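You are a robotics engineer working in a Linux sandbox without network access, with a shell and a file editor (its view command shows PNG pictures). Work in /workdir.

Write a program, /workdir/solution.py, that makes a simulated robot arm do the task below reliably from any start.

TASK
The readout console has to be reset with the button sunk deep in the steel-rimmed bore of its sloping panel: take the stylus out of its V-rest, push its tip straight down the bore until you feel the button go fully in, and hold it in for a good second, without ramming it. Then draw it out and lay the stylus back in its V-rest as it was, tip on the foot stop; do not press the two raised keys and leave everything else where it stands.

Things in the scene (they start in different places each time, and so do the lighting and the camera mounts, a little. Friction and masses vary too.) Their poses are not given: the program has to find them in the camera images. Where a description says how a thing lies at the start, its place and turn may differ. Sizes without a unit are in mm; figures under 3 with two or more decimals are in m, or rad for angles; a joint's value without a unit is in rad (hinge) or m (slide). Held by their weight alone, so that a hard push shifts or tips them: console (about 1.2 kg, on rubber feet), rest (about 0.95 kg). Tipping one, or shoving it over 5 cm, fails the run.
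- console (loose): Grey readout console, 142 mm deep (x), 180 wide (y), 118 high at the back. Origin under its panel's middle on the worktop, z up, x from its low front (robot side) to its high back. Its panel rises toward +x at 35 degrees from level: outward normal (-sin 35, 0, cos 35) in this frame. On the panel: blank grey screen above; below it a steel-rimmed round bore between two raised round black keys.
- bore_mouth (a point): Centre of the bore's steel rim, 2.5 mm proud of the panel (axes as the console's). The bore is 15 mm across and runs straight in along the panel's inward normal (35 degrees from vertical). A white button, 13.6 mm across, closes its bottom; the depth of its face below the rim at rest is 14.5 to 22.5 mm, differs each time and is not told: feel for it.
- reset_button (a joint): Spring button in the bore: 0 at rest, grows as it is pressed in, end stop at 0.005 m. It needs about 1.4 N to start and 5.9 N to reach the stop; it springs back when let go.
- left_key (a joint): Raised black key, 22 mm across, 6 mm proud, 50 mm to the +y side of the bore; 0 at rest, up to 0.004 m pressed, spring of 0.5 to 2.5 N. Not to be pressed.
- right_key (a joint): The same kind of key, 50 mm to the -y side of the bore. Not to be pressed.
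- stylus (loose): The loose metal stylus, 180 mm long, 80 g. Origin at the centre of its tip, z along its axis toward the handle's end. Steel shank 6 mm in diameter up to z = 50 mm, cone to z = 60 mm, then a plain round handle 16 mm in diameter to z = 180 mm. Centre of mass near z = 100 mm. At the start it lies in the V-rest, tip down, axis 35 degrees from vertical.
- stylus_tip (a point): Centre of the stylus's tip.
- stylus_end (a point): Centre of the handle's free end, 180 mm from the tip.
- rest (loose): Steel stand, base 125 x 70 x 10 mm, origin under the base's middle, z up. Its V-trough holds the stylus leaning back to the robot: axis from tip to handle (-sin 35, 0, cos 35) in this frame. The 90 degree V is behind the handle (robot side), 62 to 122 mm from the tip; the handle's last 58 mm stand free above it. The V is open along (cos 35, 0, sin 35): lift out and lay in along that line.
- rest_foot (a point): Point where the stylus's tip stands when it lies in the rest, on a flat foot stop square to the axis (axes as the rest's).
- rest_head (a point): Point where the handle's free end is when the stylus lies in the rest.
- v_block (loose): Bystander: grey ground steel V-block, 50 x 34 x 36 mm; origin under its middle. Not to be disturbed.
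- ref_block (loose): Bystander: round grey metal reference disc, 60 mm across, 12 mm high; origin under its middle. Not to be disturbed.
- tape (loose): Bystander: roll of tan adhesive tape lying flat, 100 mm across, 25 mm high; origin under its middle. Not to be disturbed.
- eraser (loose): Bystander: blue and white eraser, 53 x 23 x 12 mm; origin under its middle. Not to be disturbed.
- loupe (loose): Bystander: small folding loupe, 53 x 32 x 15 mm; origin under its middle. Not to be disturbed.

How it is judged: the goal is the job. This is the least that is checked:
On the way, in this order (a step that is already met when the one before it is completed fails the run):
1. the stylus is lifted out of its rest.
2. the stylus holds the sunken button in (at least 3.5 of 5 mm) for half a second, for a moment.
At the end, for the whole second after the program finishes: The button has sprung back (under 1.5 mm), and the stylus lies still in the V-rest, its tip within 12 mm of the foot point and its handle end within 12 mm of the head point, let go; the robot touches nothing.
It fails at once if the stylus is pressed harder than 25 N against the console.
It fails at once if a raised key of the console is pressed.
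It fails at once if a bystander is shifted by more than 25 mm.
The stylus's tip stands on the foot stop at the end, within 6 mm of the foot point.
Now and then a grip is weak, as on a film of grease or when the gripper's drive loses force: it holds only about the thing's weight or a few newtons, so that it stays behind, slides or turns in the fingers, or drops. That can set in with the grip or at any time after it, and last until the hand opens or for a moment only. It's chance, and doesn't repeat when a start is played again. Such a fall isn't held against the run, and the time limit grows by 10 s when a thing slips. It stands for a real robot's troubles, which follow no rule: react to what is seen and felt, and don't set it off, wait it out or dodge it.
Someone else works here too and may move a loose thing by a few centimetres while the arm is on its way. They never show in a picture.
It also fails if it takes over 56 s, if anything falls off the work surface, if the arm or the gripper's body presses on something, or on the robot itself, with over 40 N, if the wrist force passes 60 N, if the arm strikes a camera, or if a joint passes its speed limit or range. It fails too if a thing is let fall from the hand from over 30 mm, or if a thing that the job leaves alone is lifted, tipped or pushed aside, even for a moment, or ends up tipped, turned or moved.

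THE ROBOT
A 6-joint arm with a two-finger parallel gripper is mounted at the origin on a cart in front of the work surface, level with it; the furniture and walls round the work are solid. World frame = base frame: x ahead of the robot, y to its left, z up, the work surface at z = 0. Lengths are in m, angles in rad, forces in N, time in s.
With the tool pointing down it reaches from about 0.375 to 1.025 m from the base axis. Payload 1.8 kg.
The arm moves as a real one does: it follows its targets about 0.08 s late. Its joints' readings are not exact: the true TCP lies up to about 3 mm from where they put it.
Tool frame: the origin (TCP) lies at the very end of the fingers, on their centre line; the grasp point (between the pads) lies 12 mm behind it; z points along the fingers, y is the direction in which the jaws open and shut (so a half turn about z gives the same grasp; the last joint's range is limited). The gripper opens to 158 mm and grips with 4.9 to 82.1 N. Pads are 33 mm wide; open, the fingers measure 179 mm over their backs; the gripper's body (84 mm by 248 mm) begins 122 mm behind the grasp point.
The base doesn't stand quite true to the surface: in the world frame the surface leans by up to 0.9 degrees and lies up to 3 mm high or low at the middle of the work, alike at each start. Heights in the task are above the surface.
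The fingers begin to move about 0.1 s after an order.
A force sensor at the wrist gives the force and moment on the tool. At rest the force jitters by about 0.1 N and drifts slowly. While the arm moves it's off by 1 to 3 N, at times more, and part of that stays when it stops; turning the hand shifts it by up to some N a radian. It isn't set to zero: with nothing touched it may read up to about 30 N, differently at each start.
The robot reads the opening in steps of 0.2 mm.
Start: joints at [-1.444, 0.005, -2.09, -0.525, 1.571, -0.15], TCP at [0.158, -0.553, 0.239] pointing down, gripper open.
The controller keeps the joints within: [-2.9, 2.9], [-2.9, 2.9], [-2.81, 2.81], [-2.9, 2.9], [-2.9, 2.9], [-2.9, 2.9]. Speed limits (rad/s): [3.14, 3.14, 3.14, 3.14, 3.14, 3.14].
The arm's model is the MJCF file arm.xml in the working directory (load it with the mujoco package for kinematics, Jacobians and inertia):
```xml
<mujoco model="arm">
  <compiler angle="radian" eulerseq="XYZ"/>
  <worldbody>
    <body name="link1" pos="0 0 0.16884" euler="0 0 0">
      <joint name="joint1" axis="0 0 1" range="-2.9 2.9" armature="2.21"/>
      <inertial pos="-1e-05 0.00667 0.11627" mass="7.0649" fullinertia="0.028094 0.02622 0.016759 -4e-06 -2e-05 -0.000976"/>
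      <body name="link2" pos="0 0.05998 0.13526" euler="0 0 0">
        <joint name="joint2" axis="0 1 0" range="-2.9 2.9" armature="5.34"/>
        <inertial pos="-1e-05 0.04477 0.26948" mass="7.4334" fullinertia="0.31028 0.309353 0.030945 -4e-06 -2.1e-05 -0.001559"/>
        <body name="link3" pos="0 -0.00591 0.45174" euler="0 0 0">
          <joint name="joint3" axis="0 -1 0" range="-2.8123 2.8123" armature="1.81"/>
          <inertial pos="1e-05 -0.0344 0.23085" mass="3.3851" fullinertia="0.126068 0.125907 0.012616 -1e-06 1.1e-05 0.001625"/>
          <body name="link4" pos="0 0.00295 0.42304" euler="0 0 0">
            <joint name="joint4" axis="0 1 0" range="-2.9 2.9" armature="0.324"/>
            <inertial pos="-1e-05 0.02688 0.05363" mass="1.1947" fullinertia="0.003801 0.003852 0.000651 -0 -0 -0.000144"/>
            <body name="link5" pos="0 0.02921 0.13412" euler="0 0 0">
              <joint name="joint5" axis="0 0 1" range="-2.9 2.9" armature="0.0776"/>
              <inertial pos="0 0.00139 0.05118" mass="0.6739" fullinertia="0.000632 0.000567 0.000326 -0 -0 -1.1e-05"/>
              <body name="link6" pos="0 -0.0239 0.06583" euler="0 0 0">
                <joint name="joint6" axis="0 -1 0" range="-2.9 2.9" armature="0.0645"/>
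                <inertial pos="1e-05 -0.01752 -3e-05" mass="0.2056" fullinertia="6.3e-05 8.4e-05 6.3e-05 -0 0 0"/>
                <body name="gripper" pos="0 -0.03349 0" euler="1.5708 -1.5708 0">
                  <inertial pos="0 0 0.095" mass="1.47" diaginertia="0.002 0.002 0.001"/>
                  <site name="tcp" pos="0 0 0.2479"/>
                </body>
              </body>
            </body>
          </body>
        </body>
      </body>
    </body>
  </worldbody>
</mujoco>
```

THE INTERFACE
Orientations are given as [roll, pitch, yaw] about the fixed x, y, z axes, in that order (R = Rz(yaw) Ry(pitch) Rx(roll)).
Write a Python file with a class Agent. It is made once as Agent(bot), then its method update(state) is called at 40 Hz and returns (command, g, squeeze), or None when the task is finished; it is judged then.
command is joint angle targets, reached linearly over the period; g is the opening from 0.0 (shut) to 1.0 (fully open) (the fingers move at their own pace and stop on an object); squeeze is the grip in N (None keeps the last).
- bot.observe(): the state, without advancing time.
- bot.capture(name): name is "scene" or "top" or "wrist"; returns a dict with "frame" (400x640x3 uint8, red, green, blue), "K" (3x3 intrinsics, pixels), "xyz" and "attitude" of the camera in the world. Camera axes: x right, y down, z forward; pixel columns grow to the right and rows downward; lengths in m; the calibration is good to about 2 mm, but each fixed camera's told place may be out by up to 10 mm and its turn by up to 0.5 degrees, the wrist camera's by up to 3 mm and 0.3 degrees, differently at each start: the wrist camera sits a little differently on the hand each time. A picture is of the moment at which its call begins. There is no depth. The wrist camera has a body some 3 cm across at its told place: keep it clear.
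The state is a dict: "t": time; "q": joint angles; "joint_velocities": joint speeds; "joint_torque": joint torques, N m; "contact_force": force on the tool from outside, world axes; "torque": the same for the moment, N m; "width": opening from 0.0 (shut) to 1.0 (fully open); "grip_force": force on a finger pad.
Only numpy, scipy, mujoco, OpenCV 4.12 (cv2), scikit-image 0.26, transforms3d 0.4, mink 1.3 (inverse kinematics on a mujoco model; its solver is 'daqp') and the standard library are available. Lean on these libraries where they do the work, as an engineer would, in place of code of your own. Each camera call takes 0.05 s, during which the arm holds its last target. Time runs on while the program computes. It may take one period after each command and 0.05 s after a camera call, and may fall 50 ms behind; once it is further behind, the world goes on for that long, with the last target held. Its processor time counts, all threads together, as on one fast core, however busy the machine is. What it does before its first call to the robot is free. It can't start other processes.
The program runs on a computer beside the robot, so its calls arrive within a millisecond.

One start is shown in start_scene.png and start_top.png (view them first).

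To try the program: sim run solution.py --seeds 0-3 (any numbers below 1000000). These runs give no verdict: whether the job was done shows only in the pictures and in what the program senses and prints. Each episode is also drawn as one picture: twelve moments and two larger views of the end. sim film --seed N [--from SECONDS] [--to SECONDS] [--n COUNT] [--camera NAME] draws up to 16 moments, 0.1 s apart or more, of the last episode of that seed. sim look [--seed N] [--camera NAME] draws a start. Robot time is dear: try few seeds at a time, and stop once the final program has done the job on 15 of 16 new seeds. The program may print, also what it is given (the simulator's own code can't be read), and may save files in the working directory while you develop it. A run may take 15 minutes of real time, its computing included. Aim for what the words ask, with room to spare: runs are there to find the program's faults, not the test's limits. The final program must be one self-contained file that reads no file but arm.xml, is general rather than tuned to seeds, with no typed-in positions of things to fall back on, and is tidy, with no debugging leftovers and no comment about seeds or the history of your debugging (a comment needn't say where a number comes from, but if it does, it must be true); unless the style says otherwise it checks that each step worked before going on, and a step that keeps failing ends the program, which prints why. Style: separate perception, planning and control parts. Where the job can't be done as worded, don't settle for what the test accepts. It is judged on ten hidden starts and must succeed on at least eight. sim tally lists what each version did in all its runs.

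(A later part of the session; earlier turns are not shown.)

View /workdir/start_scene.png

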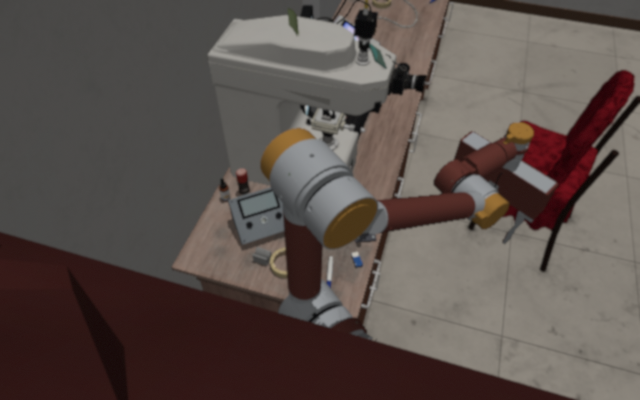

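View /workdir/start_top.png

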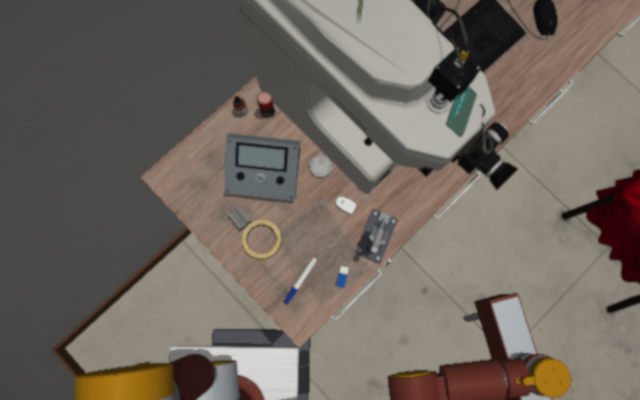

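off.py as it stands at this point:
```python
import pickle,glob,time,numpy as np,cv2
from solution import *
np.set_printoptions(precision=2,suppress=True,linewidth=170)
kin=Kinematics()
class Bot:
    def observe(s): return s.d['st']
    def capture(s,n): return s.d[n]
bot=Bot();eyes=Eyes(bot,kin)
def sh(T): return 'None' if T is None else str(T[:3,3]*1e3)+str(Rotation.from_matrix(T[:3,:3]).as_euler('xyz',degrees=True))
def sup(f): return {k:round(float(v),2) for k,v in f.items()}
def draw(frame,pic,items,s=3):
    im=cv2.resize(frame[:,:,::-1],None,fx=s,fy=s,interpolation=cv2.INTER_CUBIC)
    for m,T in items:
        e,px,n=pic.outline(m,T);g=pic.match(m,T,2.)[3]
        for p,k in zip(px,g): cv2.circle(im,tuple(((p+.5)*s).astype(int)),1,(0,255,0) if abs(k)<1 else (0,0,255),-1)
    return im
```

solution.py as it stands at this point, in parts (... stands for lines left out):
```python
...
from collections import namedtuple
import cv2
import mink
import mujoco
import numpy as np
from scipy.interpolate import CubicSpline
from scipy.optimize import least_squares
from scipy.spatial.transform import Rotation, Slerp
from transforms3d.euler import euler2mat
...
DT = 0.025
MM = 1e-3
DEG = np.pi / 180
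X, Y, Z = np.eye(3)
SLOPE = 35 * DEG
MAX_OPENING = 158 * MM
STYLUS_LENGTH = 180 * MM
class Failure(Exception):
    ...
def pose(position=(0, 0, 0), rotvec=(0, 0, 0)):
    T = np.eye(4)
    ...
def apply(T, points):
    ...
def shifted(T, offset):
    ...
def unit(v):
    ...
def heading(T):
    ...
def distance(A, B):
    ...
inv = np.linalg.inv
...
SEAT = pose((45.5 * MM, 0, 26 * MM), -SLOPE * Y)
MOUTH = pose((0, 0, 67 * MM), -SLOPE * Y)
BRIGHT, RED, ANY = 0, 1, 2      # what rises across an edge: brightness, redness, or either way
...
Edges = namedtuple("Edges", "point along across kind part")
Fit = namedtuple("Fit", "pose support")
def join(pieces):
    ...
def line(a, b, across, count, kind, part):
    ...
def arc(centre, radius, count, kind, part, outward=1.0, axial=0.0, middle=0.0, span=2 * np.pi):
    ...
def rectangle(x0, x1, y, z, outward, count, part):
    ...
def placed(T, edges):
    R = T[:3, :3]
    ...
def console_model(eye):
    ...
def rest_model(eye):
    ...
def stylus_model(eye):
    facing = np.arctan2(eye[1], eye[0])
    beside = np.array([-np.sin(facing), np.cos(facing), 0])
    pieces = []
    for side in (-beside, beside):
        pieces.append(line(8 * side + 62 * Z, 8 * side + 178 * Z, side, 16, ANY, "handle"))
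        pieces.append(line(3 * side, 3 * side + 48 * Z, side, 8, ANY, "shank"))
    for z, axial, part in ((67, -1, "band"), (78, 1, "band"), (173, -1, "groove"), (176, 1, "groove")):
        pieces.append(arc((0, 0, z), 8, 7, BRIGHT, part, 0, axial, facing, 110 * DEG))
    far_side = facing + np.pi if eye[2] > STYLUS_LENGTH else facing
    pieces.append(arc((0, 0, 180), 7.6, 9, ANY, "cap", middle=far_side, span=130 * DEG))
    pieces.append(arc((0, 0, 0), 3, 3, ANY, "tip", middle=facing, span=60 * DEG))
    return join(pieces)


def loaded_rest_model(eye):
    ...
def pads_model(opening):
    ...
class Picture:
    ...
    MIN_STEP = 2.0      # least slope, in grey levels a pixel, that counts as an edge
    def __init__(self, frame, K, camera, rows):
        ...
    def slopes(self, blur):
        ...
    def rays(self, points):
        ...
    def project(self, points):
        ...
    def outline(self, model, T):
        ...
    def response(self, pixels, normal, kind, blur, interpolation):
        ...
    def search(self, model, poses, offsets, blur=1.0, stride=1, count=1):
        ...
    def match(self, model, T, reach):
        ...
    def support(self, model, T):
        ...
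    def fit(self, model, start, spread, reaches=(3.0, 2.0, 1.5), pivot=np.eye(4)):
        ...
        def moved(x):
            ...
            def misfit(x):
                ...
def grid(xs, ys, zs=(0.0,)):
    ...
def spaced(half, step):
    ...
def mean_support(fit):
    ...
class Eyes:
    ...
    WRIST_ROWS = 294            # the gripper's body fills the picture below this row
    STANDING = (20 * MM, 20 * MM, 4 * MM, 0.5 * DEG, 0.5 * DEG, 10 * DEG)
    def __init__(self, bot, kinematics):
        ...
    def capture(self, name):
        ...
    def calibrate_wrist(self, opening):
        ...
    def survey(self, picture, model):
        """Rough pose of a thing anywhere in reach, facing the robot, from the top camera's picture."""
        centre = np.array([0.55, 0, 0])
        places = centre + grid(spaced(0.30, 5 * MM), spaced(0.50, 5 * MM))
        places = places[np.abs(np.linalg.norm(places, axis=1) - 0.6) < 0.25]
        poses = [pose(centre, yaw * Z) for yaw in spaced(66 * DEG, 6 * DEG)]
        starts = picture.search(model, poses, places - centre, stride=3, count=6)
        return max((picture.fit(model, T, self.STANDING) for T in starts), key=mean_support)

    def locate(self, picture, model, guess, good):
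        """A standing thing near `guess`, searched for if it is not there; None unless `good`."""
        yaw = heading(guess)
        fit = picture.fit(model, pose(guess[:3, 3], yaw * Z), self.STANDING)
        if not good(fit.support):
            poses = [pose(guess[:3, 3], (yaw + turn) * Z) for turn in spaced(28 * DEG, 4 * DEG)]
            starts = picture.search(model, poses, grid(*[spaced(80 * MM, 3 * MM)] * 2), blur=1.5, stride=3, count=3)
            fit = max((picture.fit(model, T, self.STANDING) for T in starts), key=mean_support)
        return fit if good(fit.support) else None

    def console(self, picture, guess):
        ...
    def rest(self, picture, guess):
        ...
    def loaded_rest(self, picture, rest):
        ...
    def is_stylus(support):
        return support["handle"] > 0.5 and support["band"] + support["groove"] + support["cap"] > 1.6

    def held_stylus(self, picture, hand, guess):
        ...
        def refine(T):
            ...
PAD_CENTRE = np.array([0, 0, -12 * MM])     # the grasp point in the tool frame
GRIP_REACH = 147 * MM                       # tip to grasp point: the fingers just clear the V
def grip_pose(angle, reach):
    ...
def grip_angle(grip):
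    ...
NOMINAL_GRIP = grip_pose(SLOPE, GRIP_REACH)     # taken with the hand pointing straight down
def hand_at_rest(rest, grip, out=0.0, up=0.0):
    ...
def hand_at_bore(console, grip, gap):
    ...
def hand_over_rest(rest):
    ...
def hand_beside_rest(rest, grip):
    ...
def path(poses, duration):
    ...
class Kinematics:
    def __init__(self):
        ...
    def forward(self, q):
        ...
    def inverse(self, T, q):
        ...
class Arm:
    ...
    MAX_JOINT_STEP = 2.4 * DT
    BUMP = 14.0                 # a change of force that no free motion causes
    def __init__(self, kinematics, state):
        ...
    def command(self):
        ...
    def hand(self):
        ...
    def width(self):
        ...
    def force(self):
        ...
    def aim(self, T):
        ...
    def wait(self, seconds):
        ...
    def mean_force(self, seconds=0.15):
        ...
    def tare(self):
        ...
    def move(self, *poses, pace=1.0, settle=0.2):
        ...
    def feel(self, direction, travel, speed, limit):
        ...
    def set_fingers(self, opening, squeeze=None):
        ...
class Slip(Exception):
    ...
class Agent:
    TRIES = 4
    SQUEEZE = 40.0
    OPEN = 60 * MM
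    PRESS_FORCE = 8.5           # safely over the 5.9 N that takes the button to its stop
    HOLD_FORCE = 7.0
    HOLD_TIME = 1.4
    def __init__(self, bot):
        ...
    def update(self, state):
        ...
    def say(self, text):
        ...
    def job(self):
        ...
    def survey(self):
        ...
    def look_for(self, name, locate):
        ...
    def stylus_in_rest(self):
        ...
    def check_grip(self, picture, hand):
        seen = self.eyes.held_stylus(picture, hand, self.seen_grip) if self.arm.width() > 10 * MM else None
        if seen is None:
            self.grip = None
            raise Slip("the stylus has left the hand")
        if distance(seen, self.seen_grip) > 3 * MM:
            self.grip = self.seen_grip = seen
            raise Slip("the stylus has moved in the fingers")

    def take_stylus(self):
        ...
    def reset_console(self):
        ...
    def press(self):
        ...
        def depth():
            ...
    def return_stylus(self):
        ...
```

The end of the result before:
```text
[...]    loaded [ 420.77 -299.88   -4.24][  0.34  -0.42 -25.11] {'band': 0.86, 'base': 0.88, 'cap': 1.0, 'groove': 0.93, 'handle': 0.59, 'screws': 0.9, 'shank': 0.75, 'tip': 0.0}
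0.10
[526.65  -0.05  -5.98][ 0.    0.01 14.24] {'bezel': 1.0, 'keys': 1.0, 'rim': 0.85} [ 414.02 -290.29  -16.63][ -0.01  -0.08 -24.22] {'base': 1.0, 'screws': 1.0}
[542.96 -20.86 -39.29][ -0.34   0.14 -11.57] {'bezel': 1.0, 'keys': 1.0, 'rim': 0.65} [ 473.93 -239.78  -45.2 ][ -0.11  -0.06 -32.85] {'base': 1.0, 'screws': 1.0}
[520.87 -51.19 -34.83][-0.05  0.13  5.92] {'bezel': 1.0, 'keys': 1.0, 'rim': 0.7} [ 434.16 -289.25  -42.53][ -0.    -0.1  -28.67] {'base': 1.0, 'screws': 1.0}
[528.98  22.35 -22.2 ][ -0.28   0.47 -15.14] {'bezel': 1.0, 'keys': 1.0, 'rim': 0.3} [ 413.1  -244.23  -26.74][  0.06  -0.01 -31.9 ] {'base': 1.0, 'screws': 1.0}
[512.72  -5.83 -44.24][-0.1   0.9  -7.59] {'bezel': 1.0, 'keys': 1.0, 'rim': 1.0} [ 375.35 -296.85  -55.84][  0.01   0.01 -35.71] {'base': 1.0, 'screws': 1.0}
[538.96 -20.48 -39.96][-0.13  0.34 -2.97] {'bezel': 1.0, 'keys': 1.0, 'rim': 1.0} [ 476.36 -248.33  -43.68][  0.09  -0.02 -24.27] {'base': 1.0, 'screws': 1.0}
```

```bash
cd /workdir; python - <<'E'
s=open('solution.py').read()
s=s.replace("""        return max((picture.fit(model, T, self.STANDING) for T in starts), key=mean_support)

    def locate""","""        level = (20 * MM, 20 * MM, 1e-5, 1e-5, 1e-5, 10 * DEG)
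        return max((picture.fit(model, T, level) for T in starts), key=mean_support)

    def locate""")
s=s.replace("""        yaw = heading(guess)
        fit = picture.fit(model, pose(guess[:3, 3], yaw * Z), self.STANDING)""","""        fit = picture.fit(model, guess, self.STANDING)""")
s=s.replace("poses = [pose(guess[:3, 3], (yaw + turn) * Z) for","poses = [guess @ pose(rotvec=turn * Z) for")
s=s.replace("spaced(0.30, 5 * MM), spaced(0.50, 5 * MM)","spaced(0.30, 6 * MM), spaced(0.50, 6 * MM)").replace("places - centre, stride=3","places - centre, stride=4")
s=s.replace("> 3 * MM:\n            self.grip = self.seen","> 4 * MM:\n            self.grip = self.seen")
open('solution.py','w').write(s)
E
cat > mkdbg.py <<'E'
import sys
s=open('solution.py').read()
s+='''

import pickle,time,traceback
np.set_printoptions(precision=1,suppress=True,linewidth=170)
def sh(T): return 'None' if T is None else str(T[:3,3]*1e3)+str(Rotation.from_matrix(T[:3,:3]).as_euler('xyz',degrees=True))
class Rec:
    def __init__(s,b): s.b=b;s.log=[]
    def observe(s): return s.b.observe()
    def capture(s,n):
        st=s.b.observe();c=s.b.capture(n);s.log.append({'st':st,n:c});return c
_A=Agent
class Agent(_A):
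    def __init__(s,bot):
        s.rec=Rec(bot);s.tr=[];_A.__init__(s,s.rec)
        for n in ('console','rest','loaded_rest','held_stylus'):
            def w(*a,f=getattr(s.eyes,n),n=n,**k):
                r=f(*a,**k)
                if VERB: s.say('   [%d] %s %s'%(len(s.rec.log)-1,n,sh(r)))
                return r
            setattr(s.eyes,n,w)
    def hook(s,st,r): return r
    def update(s,st):
        try: r=_A.update(s,st)
        except Exception: print(traceback.format_exc());r=None
        s.tr.append((s.arm.q.copy(),st))
        if r is None:
            f='d/r_%d.pkl'%(time.time()*100);pickle.dump((s.rec.log,s.tr,s.eyes.mount_error),open(f,'wb'));print(f,'mount',sh(s.eyes.mount_error))
            return r
        return s.hook(st,r)
VERB=%VERB%
'''.replace('%VERB%',sys.argv[1])
if len(sys.argv)>2: s+=open(sys.argv[2]).read()
open('dbg.py','w').write(s)
E
python mkdbg.py 1; sim run dbg.py --seeds 2-5
```

```text
seed 2: ran (4.28 s, 0.47 s of it while the program computed)
  peaks (forces smoothed over 0.04 s; joint_speed as a share of its limit): {'wrist_N': 1.62, 'joint_speed': 0.25}
  printed:
      2.9 s     [2] rest [ 485.1 -239.7   -4.2][ -0.2  -0.  -33.2]
      2.9 s     [2] loaded_rest None
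      2.9 s  giving up: the stylus does not lie in its rest
    d/r_179921746851.pkl mount [ 3.  -1.5 -3. ][ 0.   0.  -0.1]
seed 3: ran (22.93 s, 0.53 s of it while the program computed)
  peaks (forces smoothed over 0.04 s; joint_speed as a share of its limit): {'wrist_N': 10.97, 'joint_speed': 0.24}; upsets: ['console was moved 25 mm at 3.5 s']
  printed:
      2.8 s     [2] rest [ 448.5 -282.    -4.2][ -0.    0.  -28.4]
      2.8 s     [2] loaded_rest [ 448.5 -281.8   -3.7][  0.8  -0.4 -28.4]
      4.0 s     [3] rest [ 448.7 -282.2   -4.4][  0.8  -0.4 -28.4]
      4.0 s     [3] loaded_rest [ 448.6 -282.2   -3.6][  0.7  -0.5 -28.4]
      4.8 s     [4] held_stylus [ 84.1  -0.1 105.1][-179.9   33.8   -0. ]
      5.5 s     [5] held_stylus [ 84.4   0.1 104.9][-179.9   33.9   -0. ]
      5.5 s  stylus taken
      7.5 s     [6] console [521.  -23.   -1.8][0.2 0.  6.2]
      7.5 s     [6] held_stylus [ 84.1  -0.3 104.4][-179.7   33.6   -0. ]
      8.6 s     [7] console [521.2 -23.2  -1.7][ 0.3 -0.   6.2]
      8.6 s     [7] held_stylus [ 85.2  -0.4 104.9][-179.7   34.4    0. ]
     13.8 s  held 11.4 N at 23.3 mm, 5.4 mm past first touch
     15.1 s     [8] held_stylus [ 84.4  -0.6 104.6][-179.6   33.9   -0. ]
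     17.1 s     [9] rest [ 448.3 -282.    -3.4][  0.7  -0.4 -28.4]
     18.1 s     [10] rest [ 448.5 -282.1   -3.7][  0.7  -0.3 -28.5]
     21.6 s     [11] rest [ 448.4 -282.1   -3.2][  0.6  -0.3 -28.5]
     21.6 s     [11] loaded_rest [ 448.4 -282.1   -2.4][  0.8  -0.3 -28.4]
     21.6 s  done
    d/r_179921753620.pkl mount [ 0.8 -0.7 -1.6][-0.   0.   0.1]
seed 4: ran (23.07 s, 0.67 s of it while the program computed)
  peaks (forces smoothed over 0.04 s; joint_speed as a share of its limit): {'wrist_N': 10.45, 'joint_speed': 0.31}
  printed:
      2.9 s     [2] rest [ 459.2 -248.6   -6.2][  0.    0.3 -34.1]
      2.9 s     [2] loaded_rest [ 459.3 -248.5   -5.9][  1.   -0.3 -34.1]
      4.1 s     [3] rest [ 459.2 -248.8   -6.1][  1.   -0.2 -33.9]
      4.1 s     [3] loaded_rest [ 459.2 -248.9   -5.2][  0.8  -0.2 -34. ]
      5.0 s     [4] held_stylus [ 84.7  -0.8 104.4][-179.9   33.7   -0. ]
      5.7 s     [5] held_stylus [ 85.4  -2.1 105. ][-179.5   34.3   -0. ]
      5.7 s  stylus taken
      7.8 s     [6] console [586.7  11.9  -4. ][  0.2   0.  -17.2]
      7.8 s     [6] held_stylus [ 84.7  -1.2 104.2][-179.8   33.6   -0. ]
      8.9 s     [7] console [586.7  11.9  -3.7][  0.4  -0.  -17.1]
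      8.9 s     [7] held_stylus [ 85.2  -2.4 104.4][-179.4   34.     0. ]
     14.0 s  held 11.0 N at 22.6 mm, 5.4 mm past first touch
     15.3 s     [8] held_stylus [ 85.2  -2.4 104.4][-179.4   34.     0. ]
     17.4 s     [9] rest [ 459.1 -248.3   -6.7][  0.8  -0.1 -34. ]
     18.3 s     [10] rest [ 459.  -248.3   -6.3][  0.8  -0.  -34. ]
     21.7 s     [11] rest [ 459.3 -248.3   -6.9][  0.7   0.1 -34.1]
     21.7 s     [11] loaded_rest [ 459.4 -248.4   -5.7][  1.1  -0.5 -34.2]
     21.7 s  done
    d/r_179921754223.pkl mount [ 0.4 -2.2 -2. ][ 0.  -0.  -0.4]
seed 5: ran (5.18 s, 0.46 s of it while the program computed)
  peaks (forces smoothed over 0.04 s; joint_speed as a share of its limit): {'wrist_N': 1.76, 'joint_speed': 0.19}
  printed:
      2.7 s     [2] rest [ 399.1 -297.1   -4.9][  0.1   0.  -36.7]
      2.7 s     [2] loaded_rest [ 399.2 -297.1   -4.3][  0.5  -0.3 -36.6]
      3.8 s     [3] rest [ 399.2 -297.    -4.3][  0.6  -0.2 -36.8]
      3.8 s     [3] loaded_rest None
      3.8 s  giving up: the stylus does not lie in its rest
    d/r_179921747290.pkl mount [-1.2 -1.6 -3.4][-0.   0.   0.1]
seed 2 drawn, picture: /workdir/pics/film_8_2.png
seed 3 drawn, picture: /workdir/pics/film_8_3.png
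seed 4 drawn, picture: /workdir/pics/film_8_4.png
seed 5 drawn, picture: /workdir/pics/film_8_5.png
4 run
```

```bash
cd /workdir; cat > t2.py <<'E'
from off import *
ims=[]
for f,i,g in (('d/r_179921746851.pkl',2,(485.1,-239.7,-4.2,-33.2)),('d/r_179921747290.pkl',3,(399.2,-297,-4.3,-36.8)),('d/r_179921754223.pkl',3,(459.2,-248.8,-6,-34)),('d/r_179921753620.pkl',3,(448.7,-282.2,-4.4,-28.4))):
    L,tr,eyes.mount_error=pickle.load(open(f,'rb'));bot.d=L[i];p,h=eyes.capture('wrist')
    r=eyes.rest(p,pose(np.array(g[:3])*MM,g[3]*DEG*Z))
    fit=p.fit(loaded_rest_model,r,(3 * MM, 3 * MM, 3 * MM, 0.7 * DEG, 0.7 * DEG, DEG));print(sh(fit.pose),sup(fit.support))
    ims.append(draw(L[i]['wrist']['frame'],p,[(loaded_rest_model,fit.pose)],6)[600:1750,1560:2040])
cv2.imwrite('m.png',np.hstack(ims))
E
python t2.py
```

View /workdir/m.png

```text
[ 484.88 -239.68   -2.42][  0.46  -0.36 -33.02] {'band': 0.93, 'base': 0.88, 'cap': 1.0, 'groove': 0.93, 'handle': 0.5, 'screws': 0.93, 'shank': 0.44, 'tip': 0.33}
[ 399.24 -296.99   -3.26][  0.76  -0.11 -36.77] {'band': 0.86, 'base': 0.8, 'cap': 1.0, 'groove': 1.0, 'handle': 0.53, 'screws': 0.75, 'shank': 0.88, 'tip': 0.0}
[ 459.19 -248.9    -5.18][  0.81  -0.17 -33.95] {'band': 0.86, 'base': 0.75, 'cap': 0.67, 'groove': 1.0, 'handle': 0.72, 'screws': 0.75, 'shank': 0.75, 'tip': 0.33}
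[ 448.62 -282.21   -3.59][  0.74  -0.46 -28.37] {'band': 1.0, 'base': 0.75, 'cap': 0.33, 'groove': 1.0, 'handle': 0.91, 'screws': 0.75, 'shank': 0.81, 'tip': 0.0}
```

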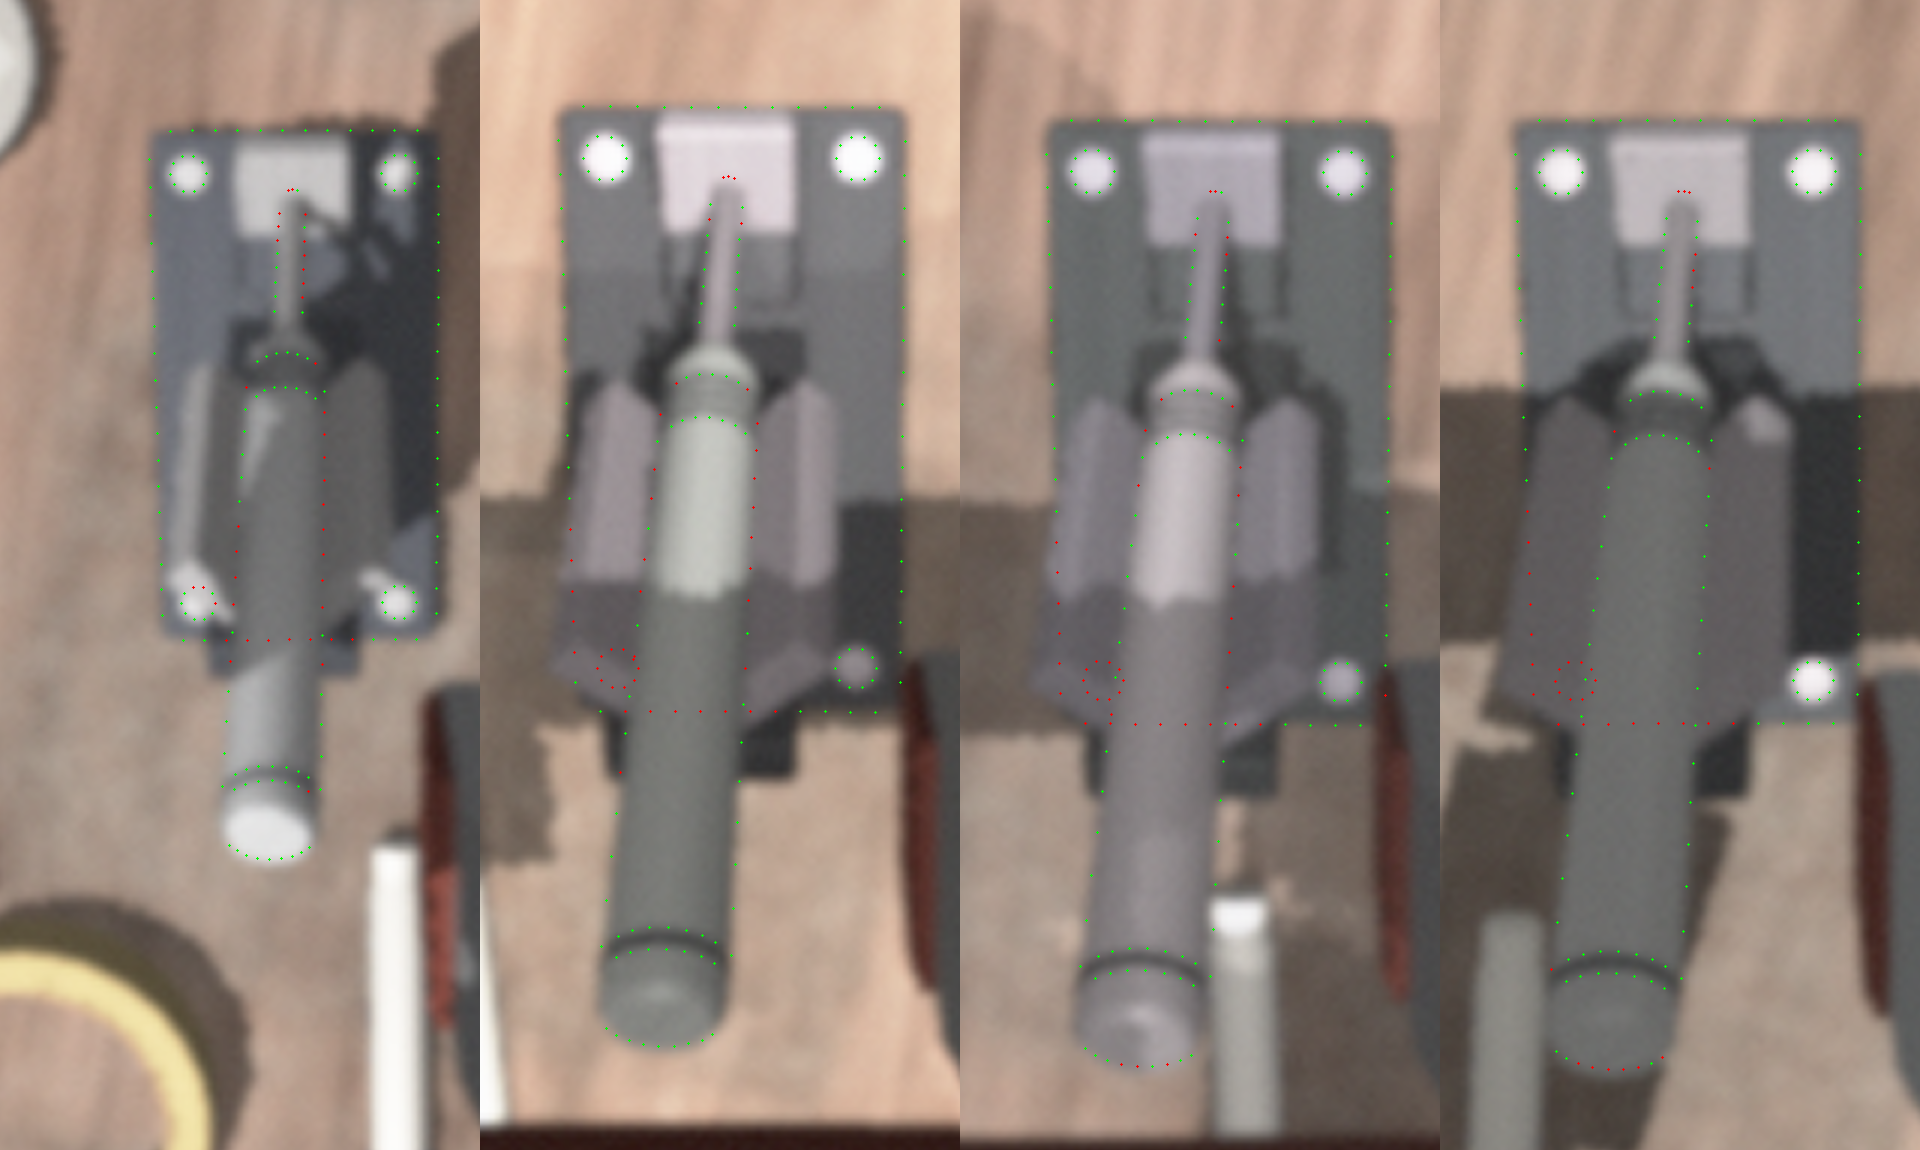

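```bash
cd /workdir; python - <<'E'
s=open('solution.py').read()
s=s.replace("""support["handle"] > 0.5 and support["band"] + support["groove"] + support["cap"] > 1.6""","""support["handle"] > 0.25 and support["band"] + support["groove"] > 1.15""")
s=s.replace("arc((0, 0, 0), 3, 3, ANY","arc((0, 0, 2.5), 2.4, 3, ANY")
s=s.replace("-47)","-45.5)")
open('solution.py','w').write(s)
E
python mkdbg.py 0; sim run dbg.py --seeds 5-12
```

```text
seed 5: ran (22.87 s, 0.42 s of it while the program computed)
  peaks (forces smoothed over 0.04 s; joint_speed as a share of its limit): {'wrist_N': 10.55, 'joint_speed': 0.32}
  printed:
      5.4 s  stylus taken
     13.7 s  held 10.9 N at 22.5 mm, 5.5 mm past first touch
     21.5 s  done
    d/r_179921768112.pkl mount [-1.2 -1.6 -1.9][-0.   0.   0.1]
seed 6: ran (22.33 s, 0.46 s of it while the program computed)
  peaks (forces smoothed over 0.04 s; joint_speed as a share of its limit): {'wrist_N': 10.69, 'joint_speed': 0.23}
  printed:
      5.7 s  stylus taken
     13.5 s  held 11.4 N at 18.8 mm, 5.5 mm past first touch
     21.0 s  done
    d/r_179921768322.pkl mount [ 1.2 -1.7  1.4][-0.   0.   0.2]
seed 7: ran (22.32 s, 0.42 s of it while the program computed)
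  peaks (forces smoothed over 0.04 s; joint_speed as a share of its limit): {'wrist_N': 10.19, 'joint_speed': 0.34}
  printed:
      5.6 s  stylus taken
     13.5 s  held 10.9 N at 21.2 mm, 5.4 mm past first touch
     21.0 s  done
    d/r_179921769358.pkl mount [ 1.3 -0.1 -0.6][-0.   0.   0.3]
seed 8: ran (27.43 s, 0.51 s of it while the program computed)
  peaks (forces smoothed over 0.04 s; joint_speed as a share of its limit): {'wrist_N': 14.21, 'joint_speed': 0.35}; upsets: ['console was moved 16 mm at 10.3 s']
  printed:
      5.6 s  stylus taken
     10.3 s  the tip met the rim
     18.4 s  held 11.3 N at 20.6 mm, 5.7 mm past first touch
     26.1 s  done
    d/r_179921771027.pkl mount [ 1.7  0.  -0.4][ 0.  0. -0.]
seed 9: ran (36.4 s, 0.65 s of it while the program computed)
  peaks (forces smoothed over 0.04 s; joint_speed as a share of its limit): {'wrist_N': 11.44, 'joint_speed': 0.24}; upsets: ['console was moved 22 mm at 19.1 s']
  printed:
      5.9 s  slip: the stylus has moved in the fingers
     14.8 s  stylus taken
     19.5 s  the tip met the rim
     27.6 s  held 10.6 N at 19.6 mm, 5.4 mm past first touch
     35.0 s  giving up: the stylus does not lie in its rest
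    d/r_179921783643.pkl mount [ 0.5 -2.2 -0.1][-0.   0.   0.1]
seed 10: ran (22.83 s, 0.38 s of it while the program computed)
  peaks (forces smoothed over 0.04 s; joint_speed as a share of its limit): {'wrist_N': 10.33, 'joint_speed': 0.37}
  printed:
      5.5 s  stylus taken
     13.7 s  held 11.1 N at 20.9 mm, 5.6 mm past first touch
     21.5 s  done
    d/r_179921776822.pkl mount [ 2.5  1.3 -2.6][-0.   0.   0.3]
seed 11: ran (23.0 s, 0.53 s of it while the program computed)
  peaks (forces smoothed over 0.04 s; joint_speed as a share of its limit): {'wrist_N': 10.4, 'joint_speed': 0.27}
  printed:
      5.6 s  stylus taken
     14.0 s  held 10.8 N at 24.8 mm, 5.5 mm past first touch
     21.6 s  done
    d/r_179921777961.pkl mount [ 3.3 -2.  -2.3][ 0.   0.  -0.1]
seed 12: ran (22.9 s, 0.55 s of it while the program computed)
  peaks (forces smoothed over 0.04 s; joint_speed as a share of its limit): {'wrist_N': 10.55, 'joint_speed': 0.34}
  printed:
      5.6 s  stylus taken
     13.8 s  held 11.6 N at 20.2 mm, 5.5 mm past first touch
     21.6 s  done
    d/r_179921779377.pkl mount [ 0.2 -0.4  1.2][-0.  0.  0.]
seed 5 drawn, picture: /workdir/pics/film_16_5.png
seed 6 drawn, picture: /workdir/pics/film_16_6.png
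seed 7 drawn, picture: /workdir/pics/film_16_7.png
seed 8 drawn, picture: /workdir/pics/film_16_8.png
seed 9 drawn, picture: /workdir/pics/film_16_9.png
seed 10 drawn, picture: /workdir/pics/film_16_10.png
seed 11 drawn, picture: /workdir/pics/film_16_11.png
seed 12 drawn, picture: /workdir/pics/film_16_12.png
8 run
```

```bash
cd /workdir; cat > t3.py <<'E'
from off import *
import sys
L,tr,eyes.mount_error=pickle.load(open(sys.argv[1],'rb'))
ims=[]
for i,d in enumerate(L):
    if 'wrist' in d and i:
        im=cv2.resize(d['wrist']['frame'][40:300,200:390,::-1],None,fx=1.4,fy=1.4,interpolation=cv2.INTER_CUBIC);cv2.putText(im,'%d t=%.1f'%(i,d['st']['t']),(5,20),0,.6,(0,255,255),2);ims.append(im)
while len(ims)%7: ims.append(ims[0]*0)
cv2.imwrite('m.png',np.vstack([np.hstack(ims[i:i+7]) for i in range(0,len(ims),7)]))
if len(sys.argv)>2:
  for q,s in tr[::int(sys.argv[4]) if len(sys.argv)>4 else 2]:
    if float(sys.argv[2])<s['t']<float(sys.argv[3]): print('%.2f'%s['t'],s['contact_force'],s['torque'],'%.1f %.1f'%(s['width']*158,s['grip_force']),kin.forward(s['q'])[:3,3]*1e3)
E
python t3.py d/r_179921771027.pkl 9.3 11; cp m.png m2.png;python t3.py d/r_179921783643.pkl 4.3 6; python t3.py d/r_179921783643.pkl 18.5 20
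```

View /workdir/m.png

View /workdir/m2.png

```text
9.35 [0.09 0.64 2.65] [ 0.07  0.09 -0.01] 15.3 40.0 [445.43 -54.53 175.28]
9.40 [0.28 0.29 3.04] [ 0.06  0.11 -0.02] 15.3 40.0 [445.6  -54.56 175.14]
9.45 [0.08 0.27 2.94] [ 0.06  0.05 -0.01] 15.3 40.0 [446.07 -54.75 174.83]
9.50 [-0.3   0.53  2.92] [0.05 0.07 0.  ] 15.3 40.0 [446.29 -54.89 174.27]
9.55 [-0.26  1.03  2.56] [ 0.09  0.05 -0.  ] 15.3 40.0 [446.52 -54.83 173.66]
9.60 [0.29 0.29 2.67] [ 0.06  0.08 -0.  ] 15.3 40.0 [446.81 -55.06 173.18]
9.65 [-0.02  0.45  2.93] [ 0.08  0.08 -0.  ] 15.3 40.0 [447.21 -55.11 172.76]
9.70 [-0.04  0.32  2.71] [ 0.08  0.08 -0.01] 15.3 40.0 [447.53 -55.11 172.29]
9.75 [0.39 0.25 2.88] [ 0.08  0.09 -0.  ] 15.3 40.0 [447.78 -55.39 171.81]
9.80 [0.33 0.   3.19] [ 0.05  0.08 -0.01] 15.3 40.0 [448.08 -55.74 171.37]
9.85 [0.16 0.25 2.92] [ 0.08  0.08 -0.01] 15.3 40.0 [448.41 -55.88 170.94]
9.90 [ 0.36 -0.01  3.1 ] [ 0.08  0.08 -0.  ] 15.3 40.0 [448.68 -56.1  170.48]
9.95 [0.37 0.21 3.27] [0.07 0.07 0.01] 15.3 40.0 [448.99 -56.25 170.04]
10.00 [0.15 0.2  2.85] [0.07 0.09 0.01] 15.3 40.0 [449.29 -56.37 169.6 ]
10.05 [-0.08  0.23  2.79] [ 0.07  0.08 -0.02] 15.3 40.0 [449.6  -56.49 169.15]
10.10 [-0.1   0.4   3.03] [ 0.07  0.07 -0.01] 15.3 40.0 [449.9  -56.58 168.7 ]
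10.15 [0.14 0.12 2.75] [0.06 0.08 0.  ] 15.3 40.0 [450.2  -56.68 168.25]
10.20 [0.15 0.02 2.92] [ 0.06  0.07 -0.01] 15.3 40.0 [450.5  -56.79 167.8 ]
10.25 [0.28 0.34 3.1 ] [ 0.08  0.09 -0.01] 15.3 40.0 [450.8  -56.87 167.34]
10.30 [0.2  0.24 3.02] [0.07 0.09 0.  ] 15.3 40.0 [451.1  -56.98 166.88]
10.35 [-5.72  1.73 11.19] [0.53 1.71 0.02] 15.3 40.0 [451.39 -57.16 166.67]
10.40 [-8.39  2.74 15.03] [0.78 2.48 0.03] 15.3 40.0 [451.83 -57.27 166.79]
10.45 [-8.6   2.31 14.66] [0.74 2.41 0.03] 15.3 40.0 [451.76 -57.31 166.7 ]
10.50 [-8.4   2.73 14.45] [0.75 2.41 0.02] 15.3 40.0 [451.74 -57.23 166.67]
10.55 [-8.44  2.41 14.59] [0.75 2.41 0.05] 15.3 40.0 [451.83 -57.33 166.75]
10.60 [-8.11  2.51 14.52] [0.73 2.37 0.03] 15.3 40.0 [451.75 -57.25 166.69]
10.65 [-4.41  1.29  8.83] [0.45 1.37 0.01] 15.3 40.0 [451.69 -57.25 166.84]
10.70 [0.36 0.39 2.67] [ 0.05  0.03 -0.01] 15.3 40.0 [451.54 -57.11 167.34]
10.75 [0.77 0.   2.63] [ 0.01  0.04 -0.01] 15.3 40.0 [450.9  -57.02 168.3 ]
10.80 [0.39 0.4  2.94] [ 0.06  0.07 -0.01] 15.3 40.0 [449.82 -56.54 169.43]
10.85 [-0.11  0.3   2.51] [0.08 0.09 0.  ] 15.3 40.0 [448.59 -56.09 170.62]
10.90 [ 0.07 -0.08  2.36] [ 0.04  0.1  -0.03] 15.3 40.0 [447.64 -55.9  172.12]
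10.95 [0.17 0.55 3.14] [0.11 0.05 0.  ] 15.3 40.0 [446.94 -55.53 173.68]
4.32 [-2.55 -1.2  -3.17] [-0.02  0.01  0.05] 60.0 0.0 [ 437.71 -180.63  128.08]
4.37 [-2.39 -0.49 -3.43] [ 0.02 -0.02  0.05] 60.0 0.0 [ 437.73 -180.63  128.04]
4.42 [-2.36 -0.4  -2.92] [-0.   -0.03  0.07] 60.0 0.0 [ 437.72 -181.01  128.13]
4.47 [-1.76 -1.19 -2.83] [-0.06 -0.09  0.06] 60.0 0.0 [ 436.95 -181.18  127.96]
4.52 [-3.06 -1.01 -3.41] [-0.02  0.03  0.05] 60.0 0.0 [ 435.02 -180.54  127.26]
4.57 [-2.91 -0.97 -3.92] [0.05 0.03 0.04] 60.0 0.0 [ 434.02 -180.13  127.17]
4.62 [-2.55 -1.58 -3.11] [-0.04  0.01  0.05] 60.0 0.0 [ 434.4  -180.87  128.28]
4.67 [-2.2  -1.61 -2.75] [-0.05 -0.08  0.04] 60.0 0.0 [ 435.37 -181.46  129.48]
4.72 [-2.05 -1.77 -2.86] [-0.04 -0.04  0.04] 60.0 0.0 [ 435.74 -181.67  129.99]
4.77 [-2.43 -1.88 -3.26] [-0.01 -0.02  0.04] 60.0 0.0 [ 435.67 -181.63  130.03]
4.82 [-2.28 -1.45 -3.25] [-0.01 -0.02  0.06] 60.0 0.0 [ 435.63 -181.59  130.07]
4.87 [-2.27 -1.28 -3.12] [-0.02 -0.02  0.05] 60.0 0.0 [ 435.74 -181.67  130.25]
4.92 [-2.38 -1.13 -3.01] [-0.03 -0.03  0.04] 57.9 0.0 [ 435.91 -181.78  130.46]
4.97 [-2.41 -1.69 -2.98] [-0.02 -0.02  0.06] 47.9 0.0 [ 436.03 -181.85  130.61]
5.02 [-2.64 -1.46 -2.99] [-0.02 -0.04  0.07] 34.6 0.0 [ 436.08 -181.89  130.69]
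5.07 [-2.34 -1.51 -3.16] [-0.02 -0.04  0.05] 20.2 0.0 [ 436.11 -181.91  130.75]
5.12 [-3.28 -0.23 -1.82] [0.22 0.16 0.08] 15.3 40.0 [ 436.26 -181.57  130.79]
5.17 [-3.4  -0.45 -1.67] [0.3  0.17 0.08] 15.3 40.0 [ 436.23 -181.57  130.77]
5.27 [-3.16 -0.38 -2.03] [0.25 0.15 0.1 ] 15.3 40.0 [ 436.23 -181.56  130.78]
5.32 [-3.01 -0.6  -2.01] [0.25 0.12 0.1 ] 15.3 40.0 [ 436.24 -181.56  130.78]
5.37 [-2.   -1.   -3.83] [ 0.12 -0.12  0.05] 15.3 40.0 [ 436.2  -181.51  130.83]
5.42 [-1.85 -0.78 -4.55] [ 0.08 -0.08  0.04] 15.3 40.0 [ 436.06 -181.54  131.25]
5.47 [-2.91 -1.52 -5.2 ] [-0.02  0.07  0.05] 15.3 40.0 [ 436.1  -181.93  132.49]
5.52 [-2.92 -1.25 -4.13] [-0.01 -0.06  0.04] 15.7 12.5 [ 437.08 -182.43  134.75]
5.57 [-1.43 -0.27 -3.75] [ 0.2  -0.15  0.1 ] 15.3 40.1 [ 438.72 -182.9   137.61]
5.62 [-2.45 -2.   -3.57] [-0.1   0.03  0.04] 15.3 40.0 [ 439.42 -184.26  139.97]
5.67 [-2.14 -1.94 -3.32] [-0.1  -0.03  0.05] 15.3 40.0 [ 440.13 -184.49  141.36]
5.72 [-1.7  -1.3  -3.96] [ 0.01 -0.06  0.05] 15.3 40.0 [ 440.35 -183.96  141.65]
5.77 [-2.25 -1.43 -4.15] [-0.06  0.03  0.04] 15.3 40.0 [ 439.86 -183.59  141.16]
5.82 [-2.48 -1.28 -4.93] [0.   0.04 0.05] 15.3 40.0 [ 439.71 -183.14  140.9 ]
5.87 [-2.29 -1.23 -4.2 ] [-0.02 -0.03  0.05] 15.3 40.0 [ 440.11 -183.03  141.23]
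18.54 [-2.82 -1.32 -4.  ] [-0.    0.01  0.04] 15.3 40.0 [487.75  -6.69 176.21]
18.59 [-2.17 -1.09 -3.78] [ 0.01 -0.07  0.04] 15.3 40.0 [488.22  -6.69 175.89]
18.64 [-2.87 -1.6  -4.34] [-0.04 -0.04  0.04] 15.3 40.0 [488.39  -6.65 175.27]
18.69 [-2.4  -1.16 -4.39] [ 0.03 -0.03  0.04] 15.3 40.0 [488.53  -6.3  174.59]
18.74 [-2.49 -1.44 -4.13] [-0.01 -0.03  0.05] 15.3 40.0 [488.8   -6.33 174.07]
18.79 [-2.58 -1.29 -4.01] [-0.01 -0.07  0.05] 15.3 40.0 [489.16  -6.24 173.62]
18.84 [-2.46 -0.91 -3.82] [ 0.01 -0.04  0.05] 15.3 40.0 [489.43  -6.05 173.11]
18.89 [-2.55 -1.07 -4.38] [-0.   -0.02  0.05] 15.3 40.0 [489.68  -5.92 172.57]
18.94 [-2.63 -0.81 -4.17] [ 0.01 -0.02  0.05] 15.3 40.0 [490.16  -5.89 172.26]
18.99 [-2.79 -1.17 -4.08] [-0.01 -0.03  0.04] 15.3 40.0 [490.88  -5.93 172.19]
19.04 [-2.46 -1.58 -4.03] [-0.01 -0.03  0.06] 15.3 40.0 [491.5   -5.92 172.02]
19.09 [-2.4  -1.64 -4.05] [-0.   -0.04  0.05] 15.3 40.0 [491.89  -5.88 171.65]
19.14 [-2.72 -1.87 -4.02] [ 0.01 -0.03  0.04] 15.3 40.0 [492.17  -5.83 171.18]
19.19 [-2.57 -1.62 -4.18] [ 0.   -0.02  0.06] 15.3 40.0 [492.47  -5.76 170.71]
19.24 [-2.5  -1.55 -4.4 ] [-0.02 -0.02  0.05] 15.3 40.0 [492.81  -5.71 170.3 ]
19.29 [-2.46 -1.5  -4.25] [ 0.   -0.02  0.05] 15.3 40.0 [493.17  -5.66 169.89]
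19.34 [-2.19 -1.2  -4.03] [ 0.01 -0.02  0.04] 15.3 40.0 [493.51  -5.61 169.47]
19.39 [-2.26 -1.43 -4.08] [-0.   -0.03  0.06] 15.3 40.0 [493.84  -5.55 169.03]
19.44 [-2.53 -1.14 -4.38] [-0.02 -0.04  0.06] 15.3 40.0 [494.15  -5.49 168.59]
19.49 [-2.36 -1.51 -4.17] [ 0.   -0.02  0.04] 15.3 40.0 [494.47  -5.43 168.14]
19.54 [-6.22 -1.95  0.37] [0.03 1.01 0.11] 15.3 40.0 [494.7   -5.69 167.8 ]
19.59 [-9.42 -1.84  5.08] [0.04 1.91 0.16] 15.3 40.0 [495.18  -5.91 167.89]
19.64 [-10.04  -1.43   5.7 ] [0.08 2.06 0.16] 15.3 40.0 [495.44  -5.96 167.98]
19.69 [-10.07  -1.46   5.75] [0.06 2.07 0.14] 15.3 40.0 [495.37  -5.92 167.94]
19.74 [-9.94 -1.68  5.89] [0.06 2.05 0.15] 15.3 40.0 [495.39  -5.94 167.95]
19.79 [-10.    -1.49   5.56] [0.06 2.06 0.15] 15.3 40.0 [495.41  -5.94 167.97]
19.84 [-9.39 -1.61  4.96] [0.05 1.97 0.14] 15.3 40.0 [495.37  -5.91 167.95]
19.89 [-5.64 -1.66 -0.91] [0.03 0.95 0.12] 15.3 40.0 [495.31  -5.66 168.19]
19.94 [-2.22 -1.   -4.66] [ 0.04 -0.09  0.05] 15.3 40.0 [495.21  -5.17 168.87]
19.99 [-2.62 -1.4  -4.24] [-0.05 -0.04  0.04] 15.3 40.0 [494.6   -5.2  170.21]
```

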